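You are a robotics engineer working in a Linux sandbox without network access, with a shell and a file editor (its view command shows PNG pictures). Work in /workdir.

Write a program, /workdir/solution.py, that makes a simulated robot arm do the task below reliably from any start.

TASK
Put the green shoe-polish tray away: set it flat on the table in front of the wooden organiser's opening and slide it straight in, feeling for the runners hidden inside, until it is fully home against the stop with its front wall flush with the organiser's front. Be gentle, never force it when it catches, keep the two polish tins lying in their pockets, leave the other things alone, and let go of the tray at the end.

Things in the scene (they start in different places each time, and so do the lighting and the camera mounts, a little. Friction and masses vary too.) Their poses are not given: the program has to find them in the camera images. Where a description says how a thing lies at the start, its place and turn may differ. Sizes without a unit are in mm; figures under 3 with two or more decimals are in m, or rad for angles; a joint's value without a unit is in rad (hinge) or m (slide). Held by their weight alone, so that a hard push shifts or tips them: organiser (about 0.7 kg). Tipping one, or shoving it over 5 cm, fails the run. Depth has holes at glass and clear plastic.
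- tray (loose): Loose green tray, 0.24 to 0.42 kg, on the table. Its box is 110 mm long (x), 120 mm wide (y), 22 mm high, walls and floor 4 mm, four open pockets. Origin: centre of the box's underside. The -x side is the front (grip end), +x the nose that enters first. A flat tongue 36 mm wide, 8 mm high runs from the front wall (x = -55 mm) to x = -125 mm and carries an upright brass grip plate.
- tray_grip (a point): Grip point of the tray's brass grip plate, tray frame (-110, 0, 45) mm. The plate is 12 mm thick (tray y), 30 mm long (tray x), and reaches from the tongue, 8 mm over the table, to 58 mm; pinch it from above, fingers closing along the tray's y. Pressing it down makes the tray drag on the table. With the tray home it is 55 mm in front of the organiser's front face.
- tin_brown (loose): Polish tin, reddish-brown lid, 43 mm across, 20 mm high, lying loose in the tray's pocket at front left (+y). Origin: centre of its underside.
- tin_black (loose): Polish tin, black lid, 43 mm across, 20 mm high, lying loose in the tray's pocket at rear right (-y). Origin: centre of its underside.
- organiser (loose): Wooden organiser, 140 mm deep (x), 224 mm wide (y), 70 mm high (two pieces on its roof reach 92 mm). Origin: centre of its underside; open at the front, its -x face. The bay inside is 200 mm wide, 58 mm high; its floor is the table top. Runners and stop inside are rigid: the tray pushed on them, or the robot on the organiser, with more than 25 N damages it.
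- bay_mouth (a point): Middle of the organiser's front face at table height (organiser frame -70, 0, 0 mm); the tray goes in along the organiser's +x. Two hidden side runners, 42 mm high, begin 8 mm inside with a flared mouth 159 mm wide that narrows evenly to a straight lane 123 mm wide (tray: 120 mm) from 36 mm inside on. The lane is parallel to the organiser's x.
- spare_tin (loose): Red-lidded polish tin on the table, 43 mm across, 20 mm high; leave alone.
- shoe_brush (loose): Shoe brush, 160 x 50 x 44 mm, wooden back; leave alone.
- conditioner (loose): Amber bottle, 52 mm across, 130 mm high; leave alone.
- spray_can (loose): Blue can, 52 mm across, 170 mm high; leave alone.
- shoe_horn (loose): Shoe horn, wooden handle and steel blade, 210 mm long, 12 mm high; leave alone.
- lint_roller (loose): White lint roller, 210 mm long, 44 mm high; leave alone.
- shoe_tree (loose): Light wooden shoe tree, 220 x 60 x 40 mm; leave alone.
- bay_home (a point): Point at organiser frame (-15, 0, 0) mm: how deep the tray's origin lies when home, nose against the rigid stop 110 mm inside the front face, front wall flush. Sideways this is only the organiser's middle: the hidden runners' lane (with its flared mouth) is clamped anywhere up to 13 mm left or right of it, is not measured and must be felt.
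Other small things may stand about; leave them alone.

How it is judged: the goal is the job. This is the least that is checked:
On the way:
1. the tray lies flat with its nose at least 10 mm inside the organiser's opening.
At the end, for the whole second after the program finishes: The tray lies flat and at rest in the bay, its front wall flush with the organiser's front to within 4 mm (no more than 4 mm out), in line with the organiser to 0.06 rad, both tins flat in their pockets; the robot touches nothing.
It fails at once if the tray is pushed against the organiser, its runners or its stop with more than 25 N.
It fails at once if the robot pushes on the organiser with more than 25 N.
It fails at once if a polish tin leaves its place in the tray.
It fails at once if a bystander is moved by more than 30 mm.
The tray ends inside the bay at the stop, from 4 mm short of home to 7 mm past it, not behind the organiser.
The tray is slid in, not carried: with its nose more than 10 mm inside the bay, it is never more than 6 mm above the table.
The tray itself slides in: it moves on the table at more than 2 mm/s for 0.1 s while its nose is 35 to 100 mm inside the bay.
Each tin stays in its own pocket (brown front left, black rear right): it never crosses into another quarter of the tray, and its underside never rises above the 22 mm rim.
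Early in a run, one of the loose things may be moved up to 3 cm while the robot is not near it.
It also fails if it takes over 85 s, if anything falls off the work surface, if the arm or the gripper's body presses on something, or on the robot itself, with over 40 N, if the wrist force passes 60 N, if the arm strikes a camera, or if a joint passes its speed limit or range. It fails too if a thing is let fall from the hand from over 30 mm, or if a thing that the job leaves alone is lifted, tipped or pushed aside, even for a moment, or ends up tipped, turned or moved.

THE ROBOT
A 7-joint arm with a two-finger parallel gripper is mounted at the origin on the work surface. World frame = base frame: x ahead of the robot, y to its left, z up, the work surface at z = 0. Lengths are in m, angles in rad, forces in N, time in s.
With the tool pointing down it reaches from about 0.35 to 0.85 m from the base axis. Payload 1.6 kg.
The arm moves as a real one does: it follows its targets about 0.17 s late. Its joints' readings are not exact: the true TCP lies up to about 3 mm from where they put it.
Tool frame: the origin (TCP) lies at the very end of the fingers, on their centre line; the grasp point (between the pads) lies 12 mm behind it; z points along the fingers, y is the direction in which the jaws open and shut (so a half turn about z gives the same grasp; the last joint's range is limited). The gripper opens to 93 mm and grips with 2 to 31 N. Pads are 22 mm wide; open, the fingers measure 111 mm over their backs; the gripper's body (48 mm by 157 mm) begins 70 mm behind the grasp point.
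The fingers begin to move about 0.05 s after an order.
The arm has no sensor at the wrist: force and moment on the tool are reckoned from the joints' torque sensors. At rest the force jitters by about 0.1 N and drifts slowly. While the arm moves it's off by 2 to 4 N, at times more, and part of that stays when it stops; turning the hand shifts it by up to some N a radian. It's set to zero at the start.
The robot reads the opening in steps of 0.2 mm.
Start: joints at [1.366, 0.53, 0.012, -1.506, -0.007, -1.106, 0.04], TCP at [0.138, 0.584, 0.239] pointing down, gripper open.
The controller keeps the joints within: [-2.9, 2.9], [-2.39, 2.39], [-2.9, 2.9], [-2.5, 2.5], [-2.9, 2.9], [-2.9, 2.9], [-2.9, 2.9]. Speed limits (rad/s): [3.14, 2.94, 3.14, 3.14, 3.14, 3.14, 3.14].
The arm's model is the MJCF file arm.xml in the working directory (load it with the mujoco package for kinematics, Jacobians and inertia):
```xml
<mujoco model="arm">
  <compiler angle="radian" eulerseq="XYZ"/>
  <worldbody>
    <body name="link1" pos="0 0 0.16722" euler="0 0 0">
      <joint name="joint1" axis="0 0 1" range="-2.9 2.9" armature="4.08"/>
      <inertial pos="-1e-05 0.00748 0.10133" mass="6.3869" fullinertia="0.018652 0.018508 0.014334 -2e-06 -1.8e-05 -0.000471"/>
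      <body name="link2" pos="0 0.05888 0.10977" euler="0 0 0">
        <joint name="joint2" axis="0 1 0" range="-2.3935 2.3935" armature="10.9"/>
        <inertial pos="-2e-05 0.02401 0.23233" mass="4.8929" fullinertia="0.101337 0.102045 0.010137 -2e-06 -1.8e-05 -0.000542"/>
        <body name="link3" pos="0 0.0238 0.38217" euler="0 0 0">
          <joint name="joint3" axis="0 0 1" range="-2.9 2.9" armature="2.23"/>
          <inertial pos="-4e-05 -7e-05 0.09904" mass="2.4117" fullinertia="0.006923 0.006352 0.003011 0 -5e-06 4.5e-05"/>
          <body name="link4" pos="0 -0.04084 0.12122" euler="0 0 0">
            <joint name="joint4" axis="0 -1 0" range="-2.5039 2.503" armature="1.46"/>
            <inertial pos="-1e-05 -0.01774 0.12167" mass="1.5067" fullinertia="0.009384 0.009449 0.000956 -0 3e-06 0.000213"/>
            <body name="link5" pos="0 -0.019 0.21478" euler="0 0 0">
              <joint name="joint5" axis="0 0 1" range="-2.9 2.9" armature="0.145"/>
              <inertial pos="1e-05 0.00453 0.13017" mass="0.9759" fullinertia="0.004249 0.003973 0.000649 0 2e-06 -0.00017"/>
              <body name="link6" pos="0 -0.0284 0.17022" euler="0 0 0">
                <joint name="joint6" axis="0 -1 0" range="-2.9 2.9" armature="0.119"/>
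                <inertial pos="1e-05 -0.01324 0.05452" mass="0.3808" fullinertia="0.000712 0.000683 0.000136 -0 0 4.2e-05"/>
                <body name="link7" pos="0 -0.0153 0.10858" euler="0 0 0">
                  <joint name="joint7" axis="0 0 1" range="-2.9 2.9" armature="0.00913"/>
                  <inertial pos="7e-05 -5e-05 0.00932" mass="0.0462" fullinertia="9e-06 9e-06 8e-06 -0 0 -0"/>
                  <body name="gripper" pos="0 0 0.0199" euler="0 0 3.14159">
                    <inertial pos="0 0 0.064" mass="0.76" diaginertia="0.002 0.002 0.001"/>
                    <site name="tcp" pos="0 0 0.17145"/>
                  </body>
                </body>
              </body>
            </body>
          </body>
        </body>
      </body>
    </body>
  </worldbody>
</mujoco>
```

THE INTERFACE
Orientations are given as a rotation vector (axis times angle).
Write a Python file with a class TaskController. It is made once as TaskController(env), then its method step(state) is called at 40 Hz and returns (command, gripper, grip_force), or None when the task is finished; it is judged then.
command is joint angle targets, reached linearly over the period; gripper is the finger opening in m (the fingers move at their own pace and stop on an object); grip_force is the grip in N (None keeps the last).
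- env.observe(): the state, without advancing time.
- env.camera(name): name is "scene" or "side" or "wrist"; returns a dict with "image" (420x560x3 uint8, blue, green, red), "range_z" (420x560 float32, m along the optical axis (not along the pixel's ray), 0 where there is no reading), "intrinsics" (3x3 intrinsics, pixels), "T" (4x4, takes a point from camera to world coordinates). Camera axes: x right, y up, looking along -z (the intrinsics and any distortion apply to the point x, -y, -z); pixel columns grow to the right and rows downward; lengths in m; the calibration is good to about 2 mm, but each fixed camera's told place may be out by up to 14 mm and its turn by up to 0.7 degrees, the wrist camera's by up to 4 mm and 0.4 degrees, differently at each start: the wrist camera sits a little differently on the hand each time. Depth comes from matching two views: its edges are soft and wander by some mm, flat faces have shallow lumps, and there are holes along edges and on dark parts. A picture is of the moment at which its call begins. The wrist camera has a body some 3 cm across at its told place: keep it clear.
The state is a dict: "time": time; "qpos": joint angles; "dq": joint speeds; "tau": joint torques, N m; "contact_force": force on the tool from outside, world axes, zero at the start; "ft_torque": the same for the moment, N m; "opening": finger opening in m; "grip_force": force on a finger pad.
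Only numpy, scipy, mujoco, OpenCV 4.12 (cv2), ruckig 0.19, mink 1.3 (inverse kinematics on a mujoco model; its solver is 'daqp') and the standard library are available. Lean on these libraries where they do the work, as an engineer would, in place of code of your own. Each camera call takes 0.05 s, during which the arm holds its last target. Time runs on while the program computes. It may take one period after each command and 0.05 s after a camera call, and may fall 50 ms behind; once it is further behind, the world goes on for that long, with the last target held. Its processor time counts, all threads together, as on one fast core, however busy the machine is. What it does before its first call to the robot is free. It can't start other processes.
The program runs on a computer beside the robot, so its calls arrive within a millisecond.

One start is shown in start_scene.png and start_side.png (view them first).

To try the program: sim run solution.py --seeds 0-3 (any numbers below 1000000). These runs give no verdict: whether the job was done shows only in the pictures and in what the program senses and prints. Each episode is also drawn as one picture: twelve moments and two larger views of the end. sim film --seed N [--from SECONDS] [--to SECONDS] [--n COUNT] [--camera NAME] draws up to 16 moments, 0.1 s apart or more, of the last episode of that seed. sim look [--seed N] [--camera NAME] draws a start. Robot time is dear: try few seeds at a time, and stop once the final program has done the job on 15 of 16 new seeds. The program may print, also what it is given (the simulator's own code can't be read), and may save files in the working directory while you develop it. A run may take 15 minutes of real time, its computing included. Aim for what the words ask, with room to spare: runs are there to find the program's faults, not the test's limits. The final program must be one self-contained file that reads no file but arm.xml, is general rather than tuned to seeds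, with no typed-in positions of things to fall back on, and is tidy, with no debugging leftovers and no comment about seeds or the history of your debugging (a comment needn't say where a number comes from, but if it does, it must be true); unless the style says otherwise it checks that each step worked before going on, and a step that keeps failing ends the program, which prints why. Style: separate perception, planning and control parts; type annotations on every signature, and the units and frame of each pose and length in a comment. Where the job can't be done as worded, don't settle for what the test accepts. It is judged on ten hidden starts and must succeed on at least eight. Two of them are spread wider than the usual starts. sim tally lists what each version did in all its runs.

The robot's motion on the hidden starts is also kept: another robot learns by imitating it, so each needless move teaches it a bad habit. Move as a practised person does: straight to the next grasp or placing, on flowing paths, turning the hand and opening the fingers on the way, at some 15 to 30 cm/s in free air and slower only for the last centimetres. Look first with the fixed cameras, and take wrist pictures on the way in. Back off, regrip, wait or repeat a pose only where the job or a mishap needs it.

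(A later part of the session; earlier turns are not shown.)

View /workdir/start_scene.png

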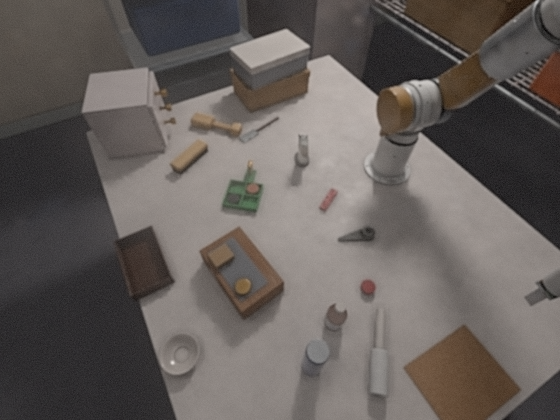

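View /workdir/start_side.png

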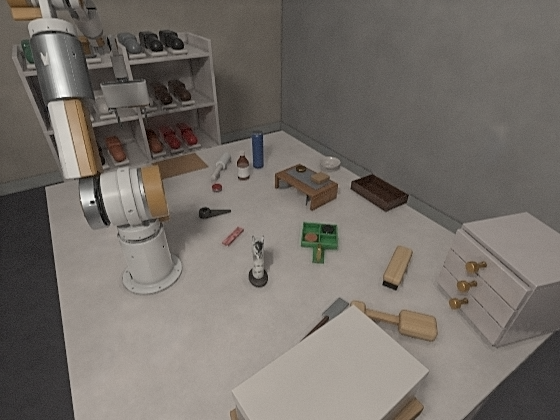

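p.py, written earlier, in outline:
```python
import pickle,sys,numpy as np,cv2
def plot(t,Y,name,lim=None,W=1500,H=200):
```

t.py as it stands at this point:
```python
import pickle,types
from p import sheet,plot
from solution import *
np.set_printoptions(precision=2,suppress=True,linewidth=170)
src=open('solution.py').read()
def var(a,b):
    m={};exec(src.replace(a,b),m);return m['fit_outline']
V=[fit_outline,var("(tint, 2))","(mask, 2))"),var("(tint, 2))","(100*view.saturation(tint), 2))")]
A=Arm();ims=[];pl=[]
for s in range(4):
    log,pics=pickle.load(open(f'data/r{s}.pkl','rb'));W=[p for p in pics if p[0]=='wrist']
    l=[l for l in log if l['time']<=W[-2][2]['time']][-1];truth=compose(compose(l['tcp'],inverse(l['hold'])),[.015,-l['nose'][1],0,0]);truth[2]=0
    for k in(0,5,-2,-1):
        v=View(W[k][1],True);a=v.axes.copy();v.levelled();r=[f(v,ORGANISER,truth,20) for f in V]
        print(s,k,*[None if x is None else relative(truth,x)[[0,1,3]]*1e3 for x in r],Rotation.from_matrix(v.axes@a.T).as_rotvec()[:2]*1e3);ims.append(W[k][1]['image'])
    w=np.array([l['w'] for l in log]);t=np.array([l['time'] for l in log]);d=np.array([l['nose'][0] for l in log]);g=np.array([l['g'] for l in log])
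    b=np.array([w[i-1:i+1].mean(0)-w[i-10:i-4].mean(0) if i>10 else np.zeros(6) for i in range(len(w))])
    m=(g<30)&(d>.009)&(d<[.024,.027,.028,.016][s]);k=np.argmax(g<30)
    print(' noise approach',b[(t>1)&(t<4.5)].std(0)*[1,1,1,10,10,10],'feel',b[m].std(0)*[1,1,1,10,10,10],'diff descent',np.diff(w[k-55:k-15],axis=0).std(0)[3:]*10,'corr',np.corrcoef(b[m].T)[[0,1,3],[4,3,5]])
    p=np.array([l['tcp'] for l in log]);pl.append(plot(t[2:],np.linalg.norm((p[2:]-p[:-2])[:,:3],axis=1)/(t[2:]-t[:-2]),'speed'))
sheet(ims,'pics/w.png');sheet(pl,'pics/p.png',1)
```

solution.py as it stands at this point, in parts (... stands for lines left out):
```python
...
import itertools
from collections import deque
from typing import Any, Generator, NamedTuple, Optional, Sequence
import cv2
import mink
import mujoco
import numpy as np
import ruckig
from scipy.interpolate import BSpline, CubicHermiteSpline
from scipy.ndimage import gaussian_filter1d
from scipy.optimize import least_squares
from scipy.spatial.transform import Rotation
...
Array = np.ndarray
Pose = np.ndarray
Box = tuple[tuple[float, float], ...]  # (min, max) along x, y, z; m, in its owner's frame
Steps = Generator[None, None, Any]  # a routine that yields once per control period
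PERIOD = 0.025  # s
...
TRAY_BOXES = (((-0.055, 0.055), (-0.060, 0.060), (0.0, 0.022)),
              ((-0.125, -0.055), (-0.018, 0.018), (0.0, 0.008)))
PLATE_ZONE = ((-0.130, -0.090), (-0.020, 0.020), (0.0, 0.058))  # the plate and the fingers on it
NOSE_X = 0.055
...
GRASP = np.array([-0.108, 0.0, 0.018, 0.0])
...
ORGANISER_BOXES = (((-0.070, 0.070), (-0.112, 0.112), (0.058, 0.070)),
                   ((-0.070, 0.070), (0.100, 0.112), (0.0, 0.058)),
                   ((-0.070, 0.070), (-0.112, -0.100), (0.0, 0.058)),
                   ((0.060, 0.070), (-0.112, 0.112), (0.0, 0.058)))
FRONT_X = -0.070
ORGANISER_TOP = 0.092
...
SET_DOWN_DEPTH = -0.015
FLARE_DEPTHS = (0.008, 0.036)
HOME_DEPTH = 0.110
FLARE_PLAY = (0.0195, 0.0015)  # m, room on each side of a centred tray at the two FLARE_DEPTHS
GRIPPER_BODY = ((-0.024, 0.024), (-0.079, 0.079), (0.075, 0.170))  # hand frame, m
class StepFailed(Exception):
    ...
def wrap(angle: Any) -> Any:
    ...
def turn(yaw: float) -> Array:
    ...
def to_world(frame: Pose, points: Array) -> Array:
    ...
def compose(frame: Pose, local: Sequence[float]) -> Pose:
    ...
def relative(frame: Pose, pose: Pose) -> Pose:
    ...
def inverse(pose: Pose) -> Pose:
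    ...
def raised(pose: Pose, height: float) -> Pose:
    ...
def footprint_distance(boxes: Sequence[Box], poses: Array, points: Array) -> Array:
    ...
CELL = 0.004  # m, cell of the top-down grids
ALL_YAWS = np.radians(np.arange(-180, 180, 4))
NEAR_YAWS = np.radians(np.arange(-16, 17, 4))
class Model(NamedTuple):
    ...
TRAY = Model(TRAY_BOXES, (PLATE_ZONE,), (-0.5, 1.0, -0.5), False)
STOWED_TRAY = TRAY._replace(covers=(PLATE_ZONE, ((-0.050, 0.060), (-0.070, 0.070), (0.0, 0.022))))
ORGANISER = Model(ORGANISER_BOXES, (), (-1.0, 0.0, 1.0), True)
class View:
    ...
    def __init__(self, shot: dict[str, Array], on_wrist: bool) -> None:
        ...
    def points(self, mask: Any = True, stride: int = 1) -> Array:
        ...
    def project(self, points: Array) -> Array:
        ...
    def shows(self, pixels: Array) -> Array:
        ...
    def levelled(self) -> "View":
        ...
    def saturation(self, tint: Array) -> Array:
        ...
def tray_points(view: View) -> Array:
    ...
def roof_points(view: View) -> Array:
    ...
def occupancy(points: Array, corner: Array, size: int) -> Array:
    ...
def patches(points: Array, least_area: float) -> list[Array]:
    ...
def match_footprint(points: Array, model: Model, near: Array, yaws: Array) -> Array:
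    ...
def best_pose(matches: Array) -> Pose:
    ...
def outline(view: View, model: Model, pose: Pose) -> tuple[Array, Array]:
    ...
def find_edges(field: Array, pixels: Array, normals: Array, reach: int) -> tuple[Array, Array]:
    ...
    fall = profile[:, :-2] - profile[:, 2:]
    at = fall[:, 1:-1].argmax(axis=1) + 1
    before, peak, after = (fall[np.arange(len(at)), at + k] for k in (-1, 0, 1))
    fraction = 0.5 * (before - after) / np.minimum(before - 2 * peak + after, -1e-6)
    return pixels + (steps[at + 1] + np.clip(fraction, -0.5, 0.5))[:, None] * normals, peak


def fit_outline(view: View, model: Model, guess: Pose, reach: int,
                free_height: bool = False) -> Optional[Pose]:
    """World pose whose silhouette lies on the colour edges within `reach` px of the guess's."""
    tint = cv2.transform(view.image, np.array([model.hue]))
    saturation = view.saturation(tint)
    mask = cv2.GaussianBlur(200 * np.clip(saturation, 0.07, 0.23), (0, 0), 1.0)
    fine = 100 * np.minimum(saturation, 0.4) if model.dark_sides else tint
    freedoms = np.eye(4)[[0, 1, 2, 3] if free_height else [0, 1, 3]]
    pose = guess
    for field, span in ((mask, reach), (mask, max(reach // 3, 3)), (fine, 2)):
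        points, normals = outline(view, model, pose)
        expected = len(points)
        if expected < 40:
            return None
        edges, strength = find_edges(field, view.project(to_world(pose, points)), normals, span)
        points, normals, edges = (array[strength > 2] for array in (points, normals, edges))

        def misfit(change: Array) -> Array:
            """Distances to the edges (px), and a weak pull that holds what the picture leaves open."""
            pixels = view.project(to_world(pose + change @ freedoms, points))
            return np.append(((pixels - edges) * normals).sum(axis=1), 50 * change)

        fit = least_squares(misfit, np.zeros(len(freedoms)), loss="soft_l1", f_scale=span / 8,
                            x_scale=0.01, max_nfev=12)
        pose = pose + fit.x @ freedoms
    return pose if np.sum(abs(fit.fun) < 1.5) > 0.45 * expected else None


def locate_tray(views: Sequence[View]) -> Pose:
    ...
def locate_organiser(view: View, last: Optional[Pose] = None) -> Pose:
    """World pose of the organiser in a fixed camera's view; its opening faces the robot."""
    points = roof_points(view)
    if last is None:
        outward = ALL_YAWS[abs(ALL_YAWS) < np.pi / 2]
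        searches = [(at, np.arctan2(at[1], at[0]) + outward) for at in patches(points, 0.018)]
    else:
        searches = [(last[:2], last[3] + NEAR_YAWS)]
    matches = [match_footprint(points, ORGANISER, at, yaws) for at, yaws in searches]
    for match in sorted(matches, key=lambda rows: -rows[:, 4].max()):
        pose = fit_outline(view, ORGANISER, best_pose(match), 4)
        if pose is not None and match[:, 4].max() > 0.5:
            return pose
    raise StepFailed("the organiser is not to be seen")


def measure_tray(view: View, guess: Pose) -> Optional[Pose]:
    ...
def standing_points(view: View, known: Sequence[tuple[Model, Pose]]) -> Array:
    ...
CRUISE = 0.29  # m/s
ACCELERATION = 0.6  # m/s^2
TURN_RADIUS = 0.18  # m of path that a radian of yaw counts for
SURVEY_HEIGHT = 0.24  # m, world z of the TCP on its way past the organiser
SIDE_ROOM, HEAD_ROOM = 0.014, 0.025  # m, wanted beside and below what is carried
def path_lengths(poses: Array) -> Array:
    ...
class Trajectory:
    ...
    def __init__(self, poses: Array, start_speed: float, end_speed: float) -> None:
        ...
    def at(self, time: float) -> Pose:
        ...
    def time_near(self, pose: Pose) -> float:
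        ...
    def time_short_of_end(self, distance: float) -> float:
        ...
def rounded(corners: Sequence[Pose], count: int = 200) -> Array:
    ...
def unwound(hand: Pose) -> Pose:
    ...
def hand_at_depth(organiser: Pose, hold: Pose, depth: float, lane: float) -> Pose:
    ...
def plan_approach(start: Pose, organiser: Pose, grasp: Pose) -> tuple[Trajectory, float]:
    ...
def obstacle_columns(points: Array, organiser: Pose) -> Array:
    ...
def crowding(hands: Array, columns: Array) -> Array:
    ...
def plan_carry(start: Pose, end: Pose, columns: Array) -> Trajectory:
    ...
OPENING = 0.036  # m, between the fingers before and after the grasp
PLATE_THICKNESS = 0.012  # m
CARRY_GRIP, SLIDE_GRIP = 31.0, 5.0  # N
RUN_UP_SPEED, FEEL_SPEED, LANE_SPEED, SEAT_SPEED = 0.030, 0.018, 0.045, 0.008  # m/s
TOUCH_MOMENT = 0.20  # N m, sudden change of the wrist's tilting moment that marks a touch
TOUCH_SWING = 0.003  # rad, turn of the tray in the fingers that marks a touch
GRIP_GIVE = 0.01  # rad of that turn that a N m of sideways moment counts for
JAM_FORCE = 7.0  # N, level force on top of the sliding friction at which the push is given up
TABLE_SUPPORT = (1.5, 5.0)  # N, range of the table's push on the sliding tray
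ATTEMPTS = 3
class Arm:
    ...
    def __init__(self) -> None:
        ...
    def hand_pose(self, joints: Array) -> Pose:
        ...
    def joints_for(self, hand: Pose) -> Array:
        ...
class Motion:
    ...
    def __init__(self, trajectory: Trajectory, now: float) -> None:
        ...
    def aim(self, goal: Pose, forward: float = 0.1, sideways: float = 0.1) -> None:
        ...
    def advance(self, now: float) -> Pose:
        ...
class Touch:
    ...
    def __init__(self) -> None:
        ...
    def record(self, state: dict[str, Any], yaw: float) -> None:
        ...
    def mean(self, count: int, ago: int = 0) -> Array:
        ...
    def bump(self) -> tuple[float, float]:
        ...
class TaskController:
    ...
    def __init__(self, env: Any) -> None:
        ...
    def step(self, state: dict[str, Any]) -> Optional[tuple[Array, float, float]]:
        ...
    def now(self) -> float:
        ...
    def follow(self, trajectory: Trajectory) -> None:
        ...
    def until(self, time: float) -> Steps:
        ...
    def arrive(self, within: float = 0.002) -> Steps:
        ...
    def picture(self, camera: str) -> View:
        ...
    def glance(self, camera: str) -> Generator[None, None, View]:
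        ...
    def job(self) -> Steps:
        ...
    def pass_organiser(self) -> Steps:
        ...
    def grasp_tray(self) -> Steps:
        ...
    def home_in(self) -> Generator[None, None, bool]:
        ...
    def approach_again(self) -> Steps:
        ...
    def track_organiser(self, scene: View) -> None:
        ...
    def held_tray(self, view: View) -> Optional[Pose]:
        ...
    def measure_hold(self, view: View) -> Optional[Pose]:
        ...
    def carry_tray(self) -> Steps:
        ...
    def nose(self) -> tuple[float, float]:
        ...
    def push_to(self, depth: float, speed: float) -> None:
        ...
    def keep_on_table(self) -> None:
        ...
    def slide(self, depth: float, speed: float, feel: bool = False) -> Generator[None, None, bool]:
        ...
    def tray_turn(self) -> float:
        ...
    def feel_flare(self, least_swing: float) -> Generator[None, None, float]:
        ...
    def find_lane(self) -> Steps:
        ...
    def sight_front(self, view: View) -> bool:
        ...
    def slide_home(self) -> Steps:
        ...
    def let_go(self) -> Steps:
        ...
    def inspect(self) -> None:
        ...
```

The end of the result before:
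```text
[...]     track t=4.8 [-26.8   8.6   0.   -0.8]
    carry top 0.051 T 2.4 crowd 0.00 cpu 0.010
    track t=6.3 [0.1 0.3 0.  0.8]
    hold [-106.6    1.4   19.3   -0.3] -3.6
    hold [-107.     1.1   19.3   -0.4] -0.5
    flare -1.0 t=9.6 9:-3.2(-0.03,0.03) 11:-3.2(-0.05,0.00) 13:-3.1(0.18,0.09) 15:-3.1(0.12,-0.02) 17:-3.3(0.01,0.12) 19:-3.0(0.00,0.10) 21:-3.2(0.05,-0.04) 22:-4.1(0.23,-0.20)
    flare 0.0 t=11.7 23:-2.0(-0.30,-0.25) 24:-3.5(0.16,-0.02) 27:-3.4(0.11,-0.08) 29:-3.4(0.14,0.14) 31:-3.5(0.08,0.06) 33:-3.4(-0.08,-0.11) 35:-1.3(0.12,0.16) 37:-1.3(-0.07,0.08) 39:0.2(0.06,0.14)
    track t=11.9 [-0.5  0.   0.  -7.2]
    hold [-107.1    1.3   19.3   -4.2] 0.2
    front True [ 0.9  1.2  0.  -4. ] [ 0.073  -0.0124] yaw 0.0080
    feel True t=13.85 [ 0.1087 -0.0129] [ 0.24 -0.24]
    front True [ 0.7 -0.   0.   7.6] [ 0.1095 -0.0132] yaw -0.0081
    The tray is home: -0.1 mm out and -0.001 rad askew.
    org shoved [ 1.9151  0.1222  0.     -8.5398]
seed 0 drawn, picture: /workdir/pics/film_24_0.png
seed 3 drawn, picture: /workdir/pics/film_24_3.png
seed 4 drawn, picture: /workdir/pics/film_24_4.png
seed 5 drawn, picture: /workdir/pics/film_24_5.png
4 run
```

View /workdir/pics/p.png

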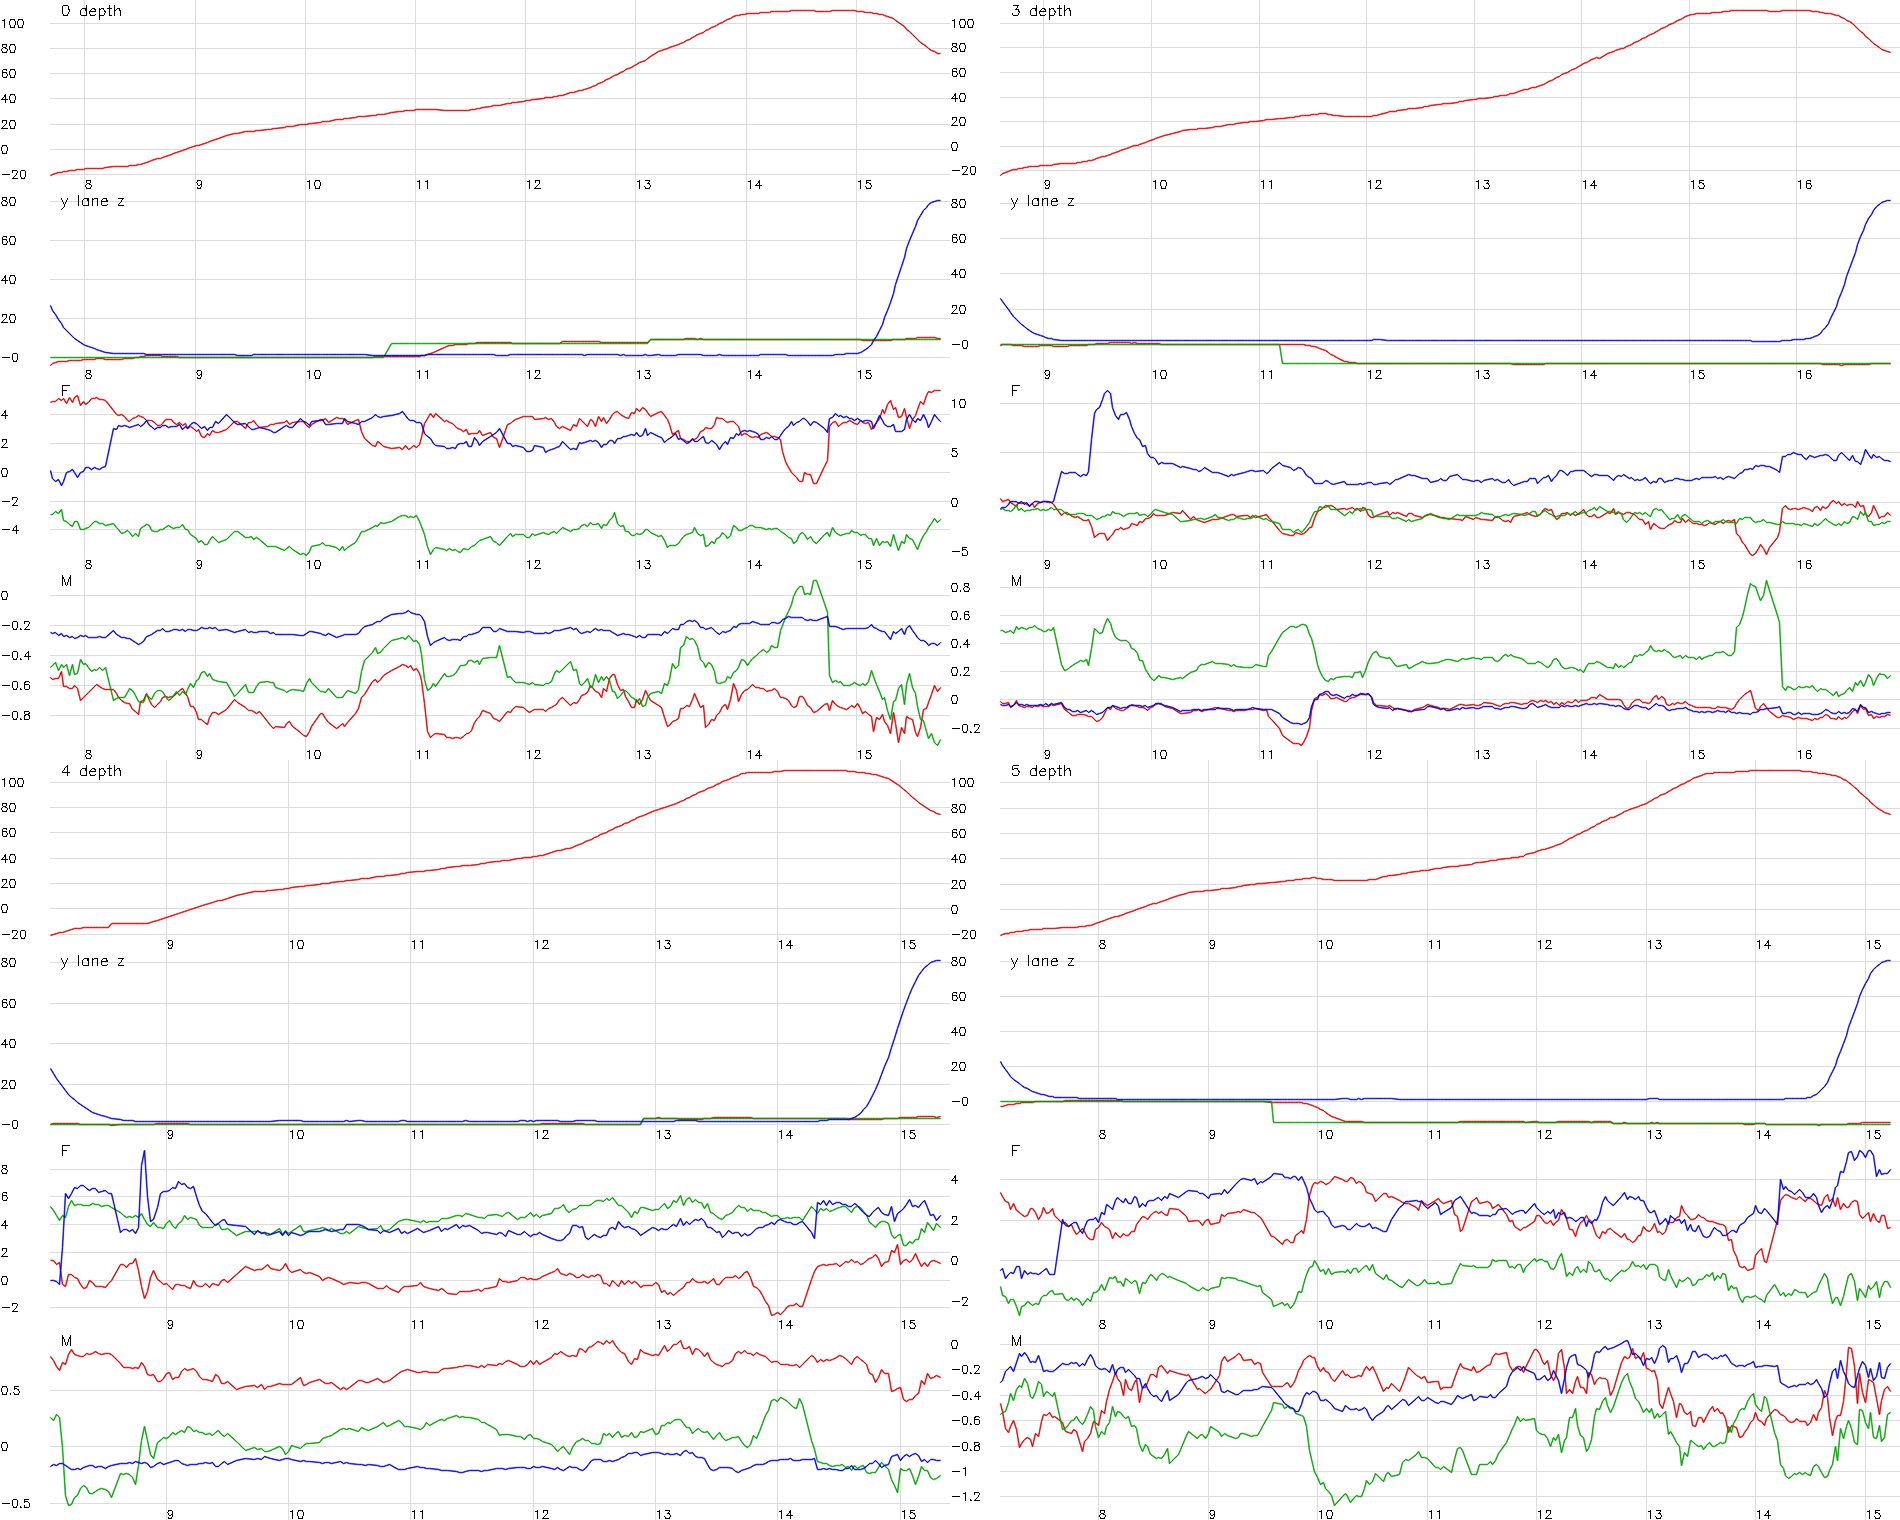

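```bash
cd /workdir; sim film --seed 4 --from 5.5 --to 9 --n 12 --camera side; python p.py data/r4.pkl
```

View /workdir/pics/w.png

View /workdir/pics/p.png

```text
picture: /workdir/pics/part_0_4.png
```

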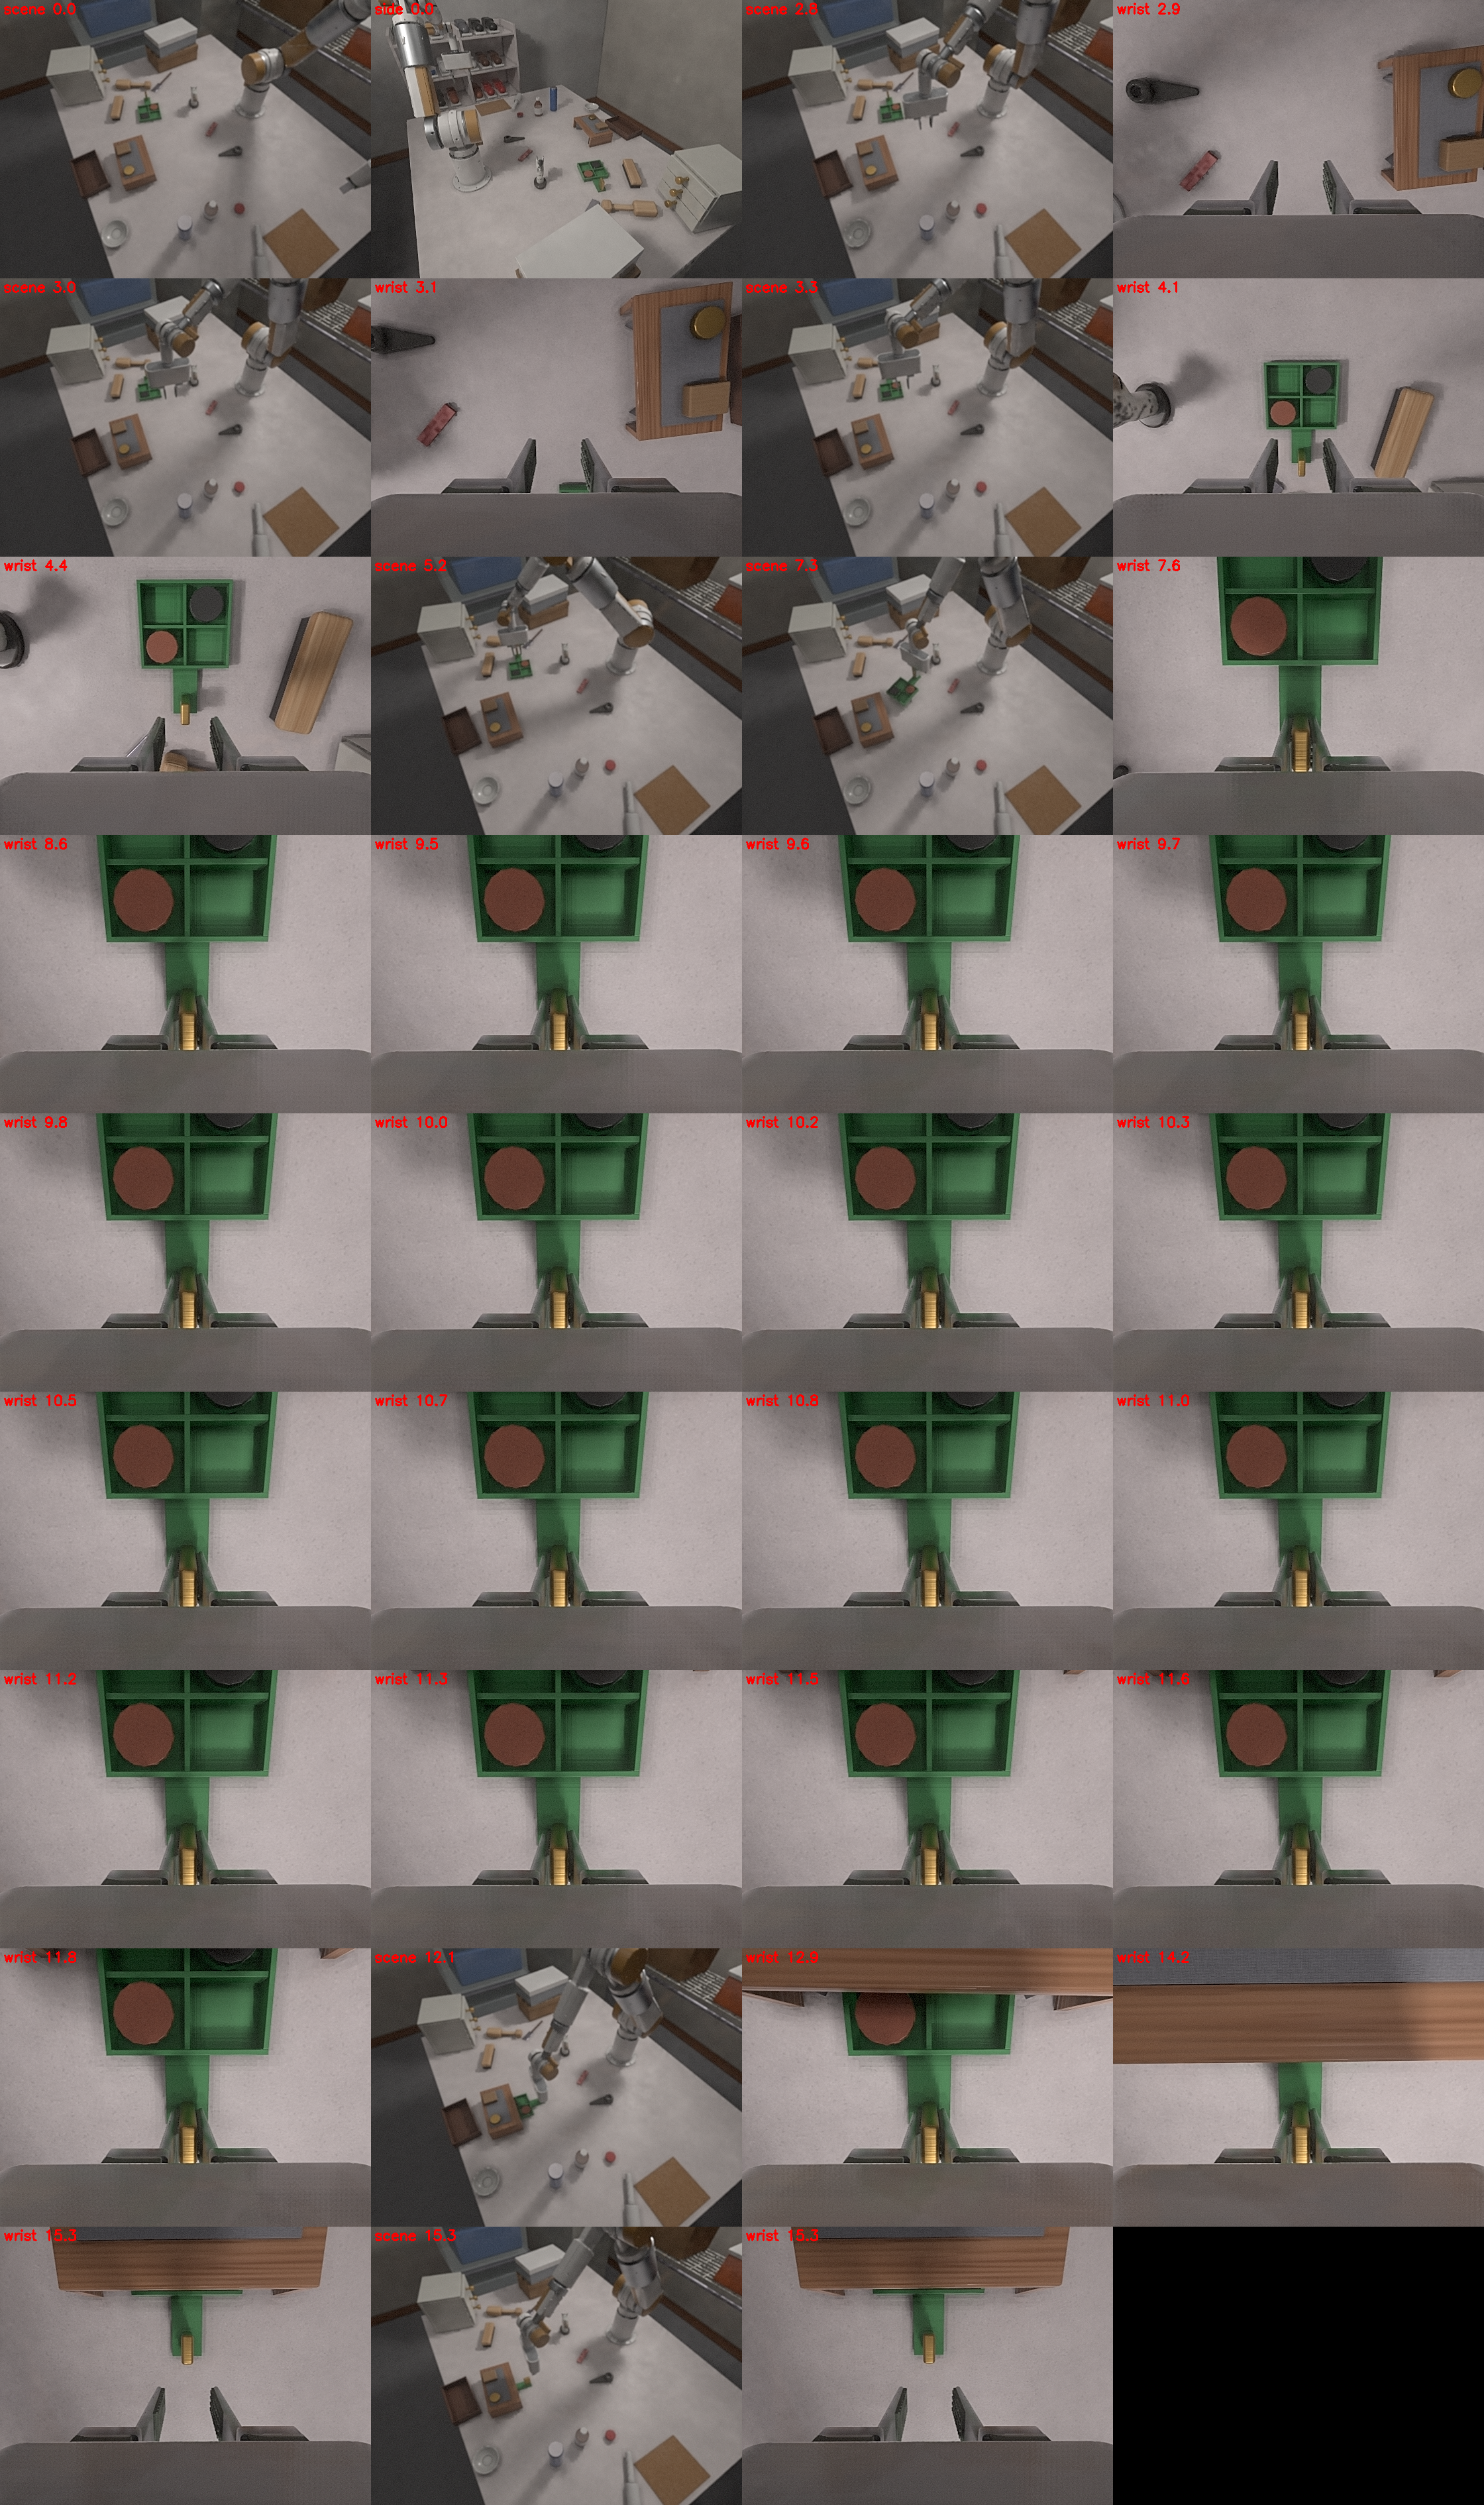

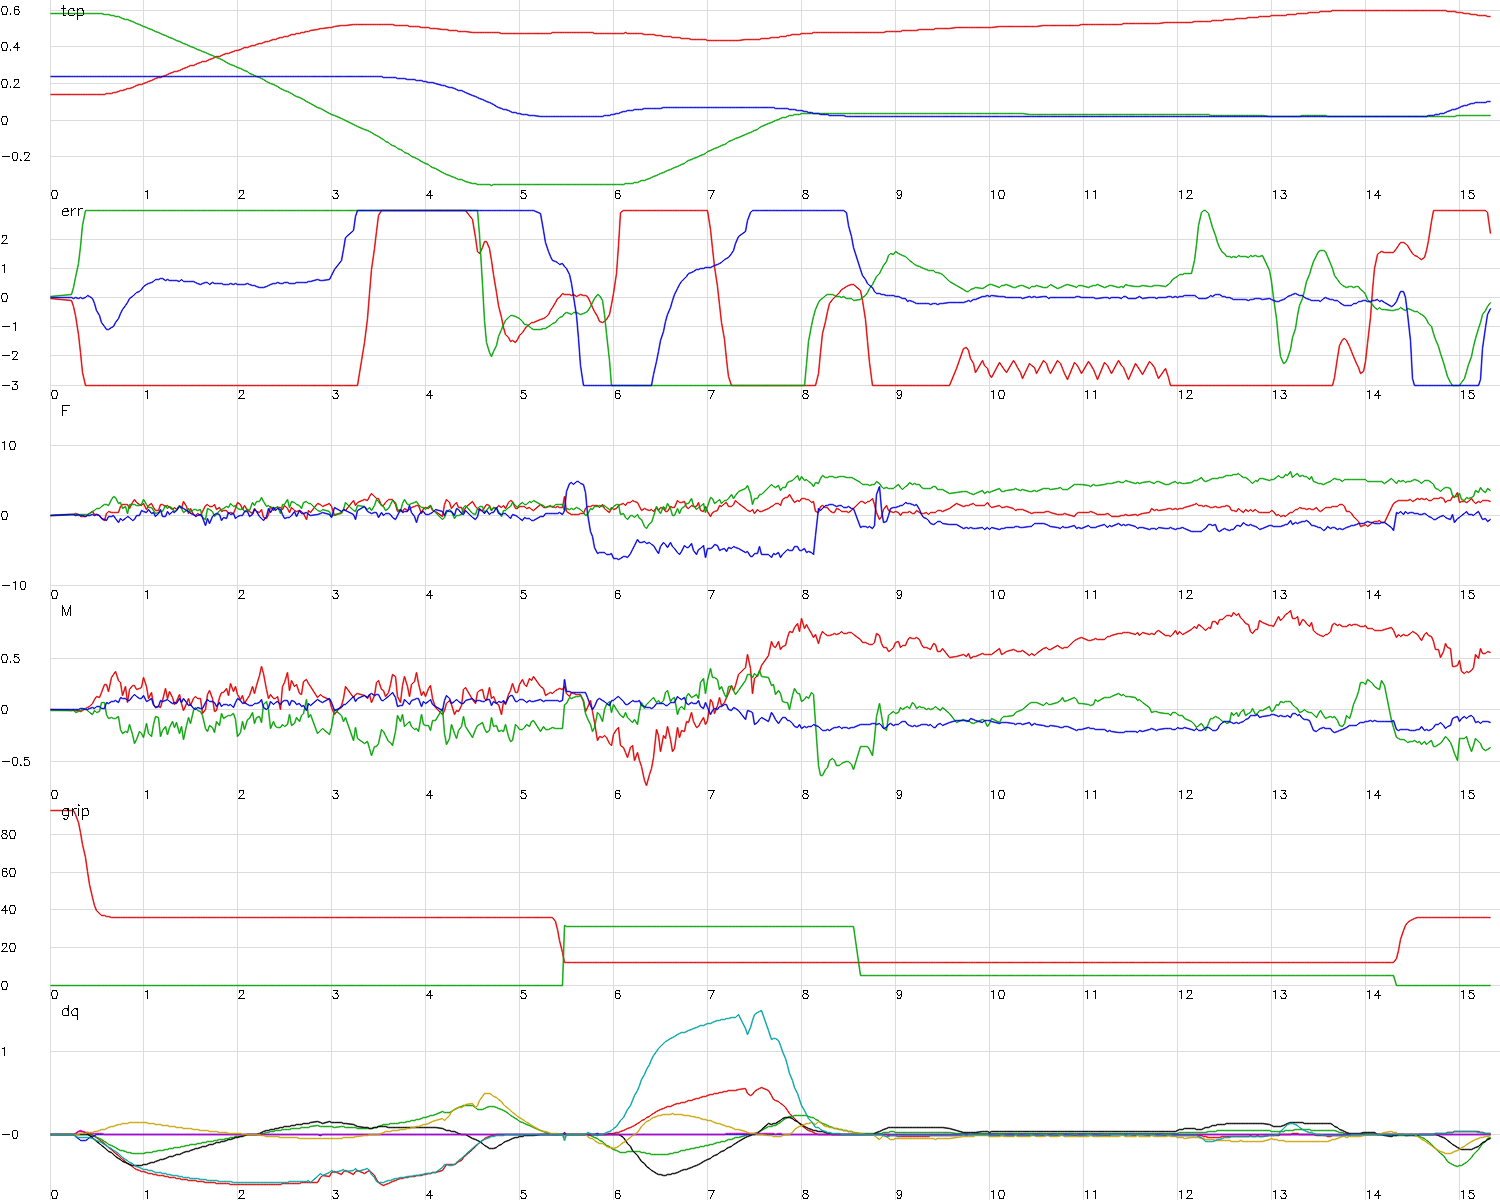

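```bash
cd /workdir; cat > t.py <<'E'
import pickle,types
from p import sheet,plot
from solution import *
np.set_printoptions(precision=1,suppress=True,linewidth=190)
src=open('solution.py').read()
def var(a,b):
    m={};assert a in src;exec(src.replace(a,b),m);return m['fit_outline']
V=[fit_outline,var("(fine, 2))","(mask, 2))"),var("(fine, 2))","(tint, 2))"),var("(fine, 2))","(100*saturation, 2))"),var("(fine, 2))","(fine, 3),(fine,3))")]
ims=[]
for s in (0,3,4,5):
    log,pics=pickle.load(open(f'data/r{s}.pkl','rb'));o=None
    for k,(n,c,st) in enumerate(pics):
        if n=='side' or n=='wrist' and 3.3<st['time'] and k<len(pics)-1:continue
        v=View(c,n=='wrist').levelled()
        if n=='scene':o=locate_organiser(v,o)
        r=[f(v,ORGANISER,o,4 if n=='scene' else 36) for f in V]
        print(s,n,'%4.1f'%st['time'],*[None if x is None else x[[0,1,3]]*1e3 for x in r])
        if s==4 and r[0] is not None and st['time']>3.05:
            im=cv2.resize(c['image'],None,fx=2,fy=2)
            for p in v.project(to_world(r[0],outline(v,ORGANISER,r[0])[0])):cv2.circle(im,tuple(np.round(p*2+.5).astype(int)),1,(0,0,255),-1)
            ims.append(im[:560,560:] if n=='wrist' else cv2.resize(im[340:620,240:520],(560,560)))
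sheet(ims[:6],'pics/w.png',3)
E
python t.py
```

View /workdir/pics/w.png

```text
0 scene  0.0 [ 704.7   81.2 -203.6] [ 704.9   83.2 -205.7] [ 704.1   81.4 -203.2] [ 704.7   81.2 -203.6] [ 704.8   81.5 -202.4]
0 scene  2.7 [ 705.1   81.3 -202.4] [ 705.5   83.4 -202.5] [ 704.6   81.5 -200.7] [ 705.1   81.3 -202.4] [ 705.2   81.6 -201.6]
0 wrist  2.8 [ 705.5   89.3 -198.8] [ 704.6   88.8 -198.8] [ 705.4   89.5 -200.3] [ 705.8   89.6 -197.9] [ 705.4   89.2 -198.5]
0 scene  3.0 [ 705.    81.4 -203.5] [ 705.2   83.4 -206.5] [ 704.4   81.6 -203. ] [ 705.    81.4 -203.5] [ 705.1   81.7 -202.7]
0 scene  5.1 [ 707.6   64.4 -201.8] [ 707.8   66.5 -206. ] [ 707.    64.7 -203. ] [ 707.6   64.4 -201.8] [ 707.6   64.7 -201.7]
0 scene  6.9 [ 707.6   64.1 -202. ] [ 707.8   66.  -206.1] [ 707.    64.4 -203.2] [ 707.6   64.1 -201.9] [ 707.6   64.5 -202. ]
0 scene 12.3 [ 707.8   63.3 -189.9] [ 708.9   65.  -199. ] [ 707.6   63.5 -194.4] [ 707.8   63.3 -189.9] [ 707.8   63.6 -189.1]
0 scene 15.8 [ 709.1   63.  -194.3] [ 710.    65.  -195.4] [ 708.8   63.2 -192.4] [ 709.1   63.  -194.3] [ 709.2   63.3 -193.5]
0 wrist 15.8 [ 708.    69.5 -194.9] [ 707.8   69.6 -196. ] [ 708.2   69.8 -195.1] [ 708.2   69.5 -193.9] [ 708.    69.4 -195.8]
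3 scene  0.0 [676.4 118.2  29. ] [677.1 117.9  33.7] [677.8 117.5  32.3] [676.4 118.2  29. ] [676.5 118.4  29.8]
3 scene  2.7 [697.3 109.8  33.9] [698.1 109.8  34.4] [699.  109.2  33.6] [697.3 109.8  33.9] [697.4 110.1  34.5]
3 wrist  2.8 [695.6 101.5  25.5] [696.1 102.   25.3] [697.1 102.   23.9] [695.5 101.5  25.3] [695.7 101.5  25.8]
3 scene  2.9 [697.2 110.2  34.4] [698.  110.2  34.6] [698.9 109.8  34.1] [697.2 110.2  34.4] [697.2 110.4  35. ]
3 scene  5.2 [697.5 110.   32.7] [698.1 109.9  35.1] [699.  109.4  33.6] [697.5 110.   32.7] [697.5 110.3  33.1]
3 scene  7.9 [697.1 110.1  33.2] [697.8 110.1  34.9] [698.7 109.6  33.9] [697.1 110.1  33.2] [697.1 110.4  33.7]
3 scene 13.4 [697.3 110.4  28.1] [698.6 110.4  28.9] [699.  109.8  26.6] [697.3 110.4  28.1] [697.4 110.8  29.5]
3 scene 16.9 [698.3 110.8  30.6] [699.4 110.8  30.2] [700.1 110.2  30.2] [698.3 110.8  30.6] [698.4 111.1  31.4]
3 wrist 16.9 [699.7 100.3  15.5] [699.1 100.8  14.8] [699.3 100.7  19.1] [699.7 100.3  15.9] [699.7 100.8  16.3]
4 scene  0.0 [ 704.6    9.5 -166. ] [ 704.2    9.7 -170.9] [ 704.2    7.3 -167.6] [ 704.6    9.5 -166. ] [ 704.6    9.7 -165.3]
4 scene  2.8 [ 704.5    9.4 -166.5] [ 704.2   10.  -170.8] [ 704.2    7.4 -167.7] [ 704.5    9.4 -166.5] [ 704.5    9.6 -165.9]
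4 wrist  2.9 [ 722.5   -2.7 -178.9] [ 721.8   -2.  -177.3] [ 722.2   -2.9 -177.6] [ 722.5   -2.7 -179.1] [ 722.5   -2.6 -179.6]
4 scene  3.0 [ 722.6    0.  -160.2] [ 722.3    0.6 -165.3] [ 722.3   -1.4 -164.5] [ 722.6    0.  -160.2] [ 722.6    0.3 -159. ]
4 wrist  3.1 [ 722.7   -2.4 -166. ] [ 722.2   -1.9 -171.4] [ 721.8   -2.3 -158.8] [ 722.7   -2.4 -166. ] [ 722.7   -2.3 -165.3]
4 scene  3.3 [ 722.2    0.6 -166.1] [ 722.1    1.2 -165.8] [ 722.4   -1.1 -163.9] [ 722.2    0.6 -166.1] [ 722.3    0.8 -165.3]
4 scene  5.2 [ 721.8    0.6 -162.9] [ 721.9    1.1 -161.2] [ 722.3   -1.2 -159.8] [ 721.8    0.6 -162.9] [ 721.8    0.9 -162.9]
4 scene  7.3 [ 721.4    0.6 -167.3] [ 721.5    1.3 -168.5] [ 721.9   -1.6 -166. ] [ 721.4    0.6 -167.3] [ 721.4    0.8 -166.5]
4 scene 12.1 [ 721.6    0.2 -156.1] [ 722.2    0.9 -160.4] [ 722.1   -1.7 -159.6] [ 721.6    0.2 -156.1] [ 721.7    0.6 -153.8]
4 scene 15.3 [ 723.1    0.5 -167.7] [ 723.3    1.  -169.5] [ 723.7   -1.  -168.6] [ 723.1    0.5 -167.7] [ 723.1    0.6 -166.2]
4 wrist 15.3 None [ 723.    -4.6 -179.5] [ 723.    -4.8 -178.5] None None
5 scene  0.0 [709.6  93.4 -92.2] [710.3  93.7 -91.8] [709.2  92.8 -86.9] [709.6  93.4 -92.3] [709.7  93.7 -92.2]
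5 scene  2.9 [709.9  93.9 -91. ] [710.7  94.3 -90.5] [709.4  93.2 -85.5] [709.9  93.9 -91.1] [709.9  94.2 -91.6]
5 wrist  3.0 [701.9  85.2 -99.5] [701.2  86.  -98.9] [701.6  85.5 -98.2] [702.   85.1 -98.5] [701.9  85.3 -99.5]
5 scene  3.1 [709.5  93.9 -92.6] [710.3  94.3 -91.7] [709.1  93.3 -86.7] [709.5  94.  -92.7] [709.5  94.2 -92.6]
5 scene  4.8 [683.7 105.2 -93.2] [684.5 105.2 -91.8] [683.1 104.6 -87.3] [683.7 105.2 -93.5] [683.7 105.3 -93.9]
5 scene  6.3 [683.8 105.4 -92.5] [684.6 105.6 -91.6] [683.2 104.7 -87.7] [683.8 105.4 -93. ] [683.8 105.5 -93.4]
5 scene 11.9 [ 683.3  105.6 -100.1] [684.8 105.4 -97.4] [683.  104.8 -93.5] [ 683.3  105.6 -100.8] [683.4 105.8 -99.6]
5 scene 15.2 [ 685.7  105.4 -101.1] [ 686.4  105.4 -100.6] [685.  104.7 -95.6] [ 685.8  105.4 -101.1] [ 685.7  105.6 -101.6]
5 wrist 15.2 [ 678.3   97.9 -103.7] [ 677.8   98.  -106.5] [ 677.8   98.6 -105.7] [ 678.4   97.9 -102.3] [ 678.3   97.9 -103.7]
```

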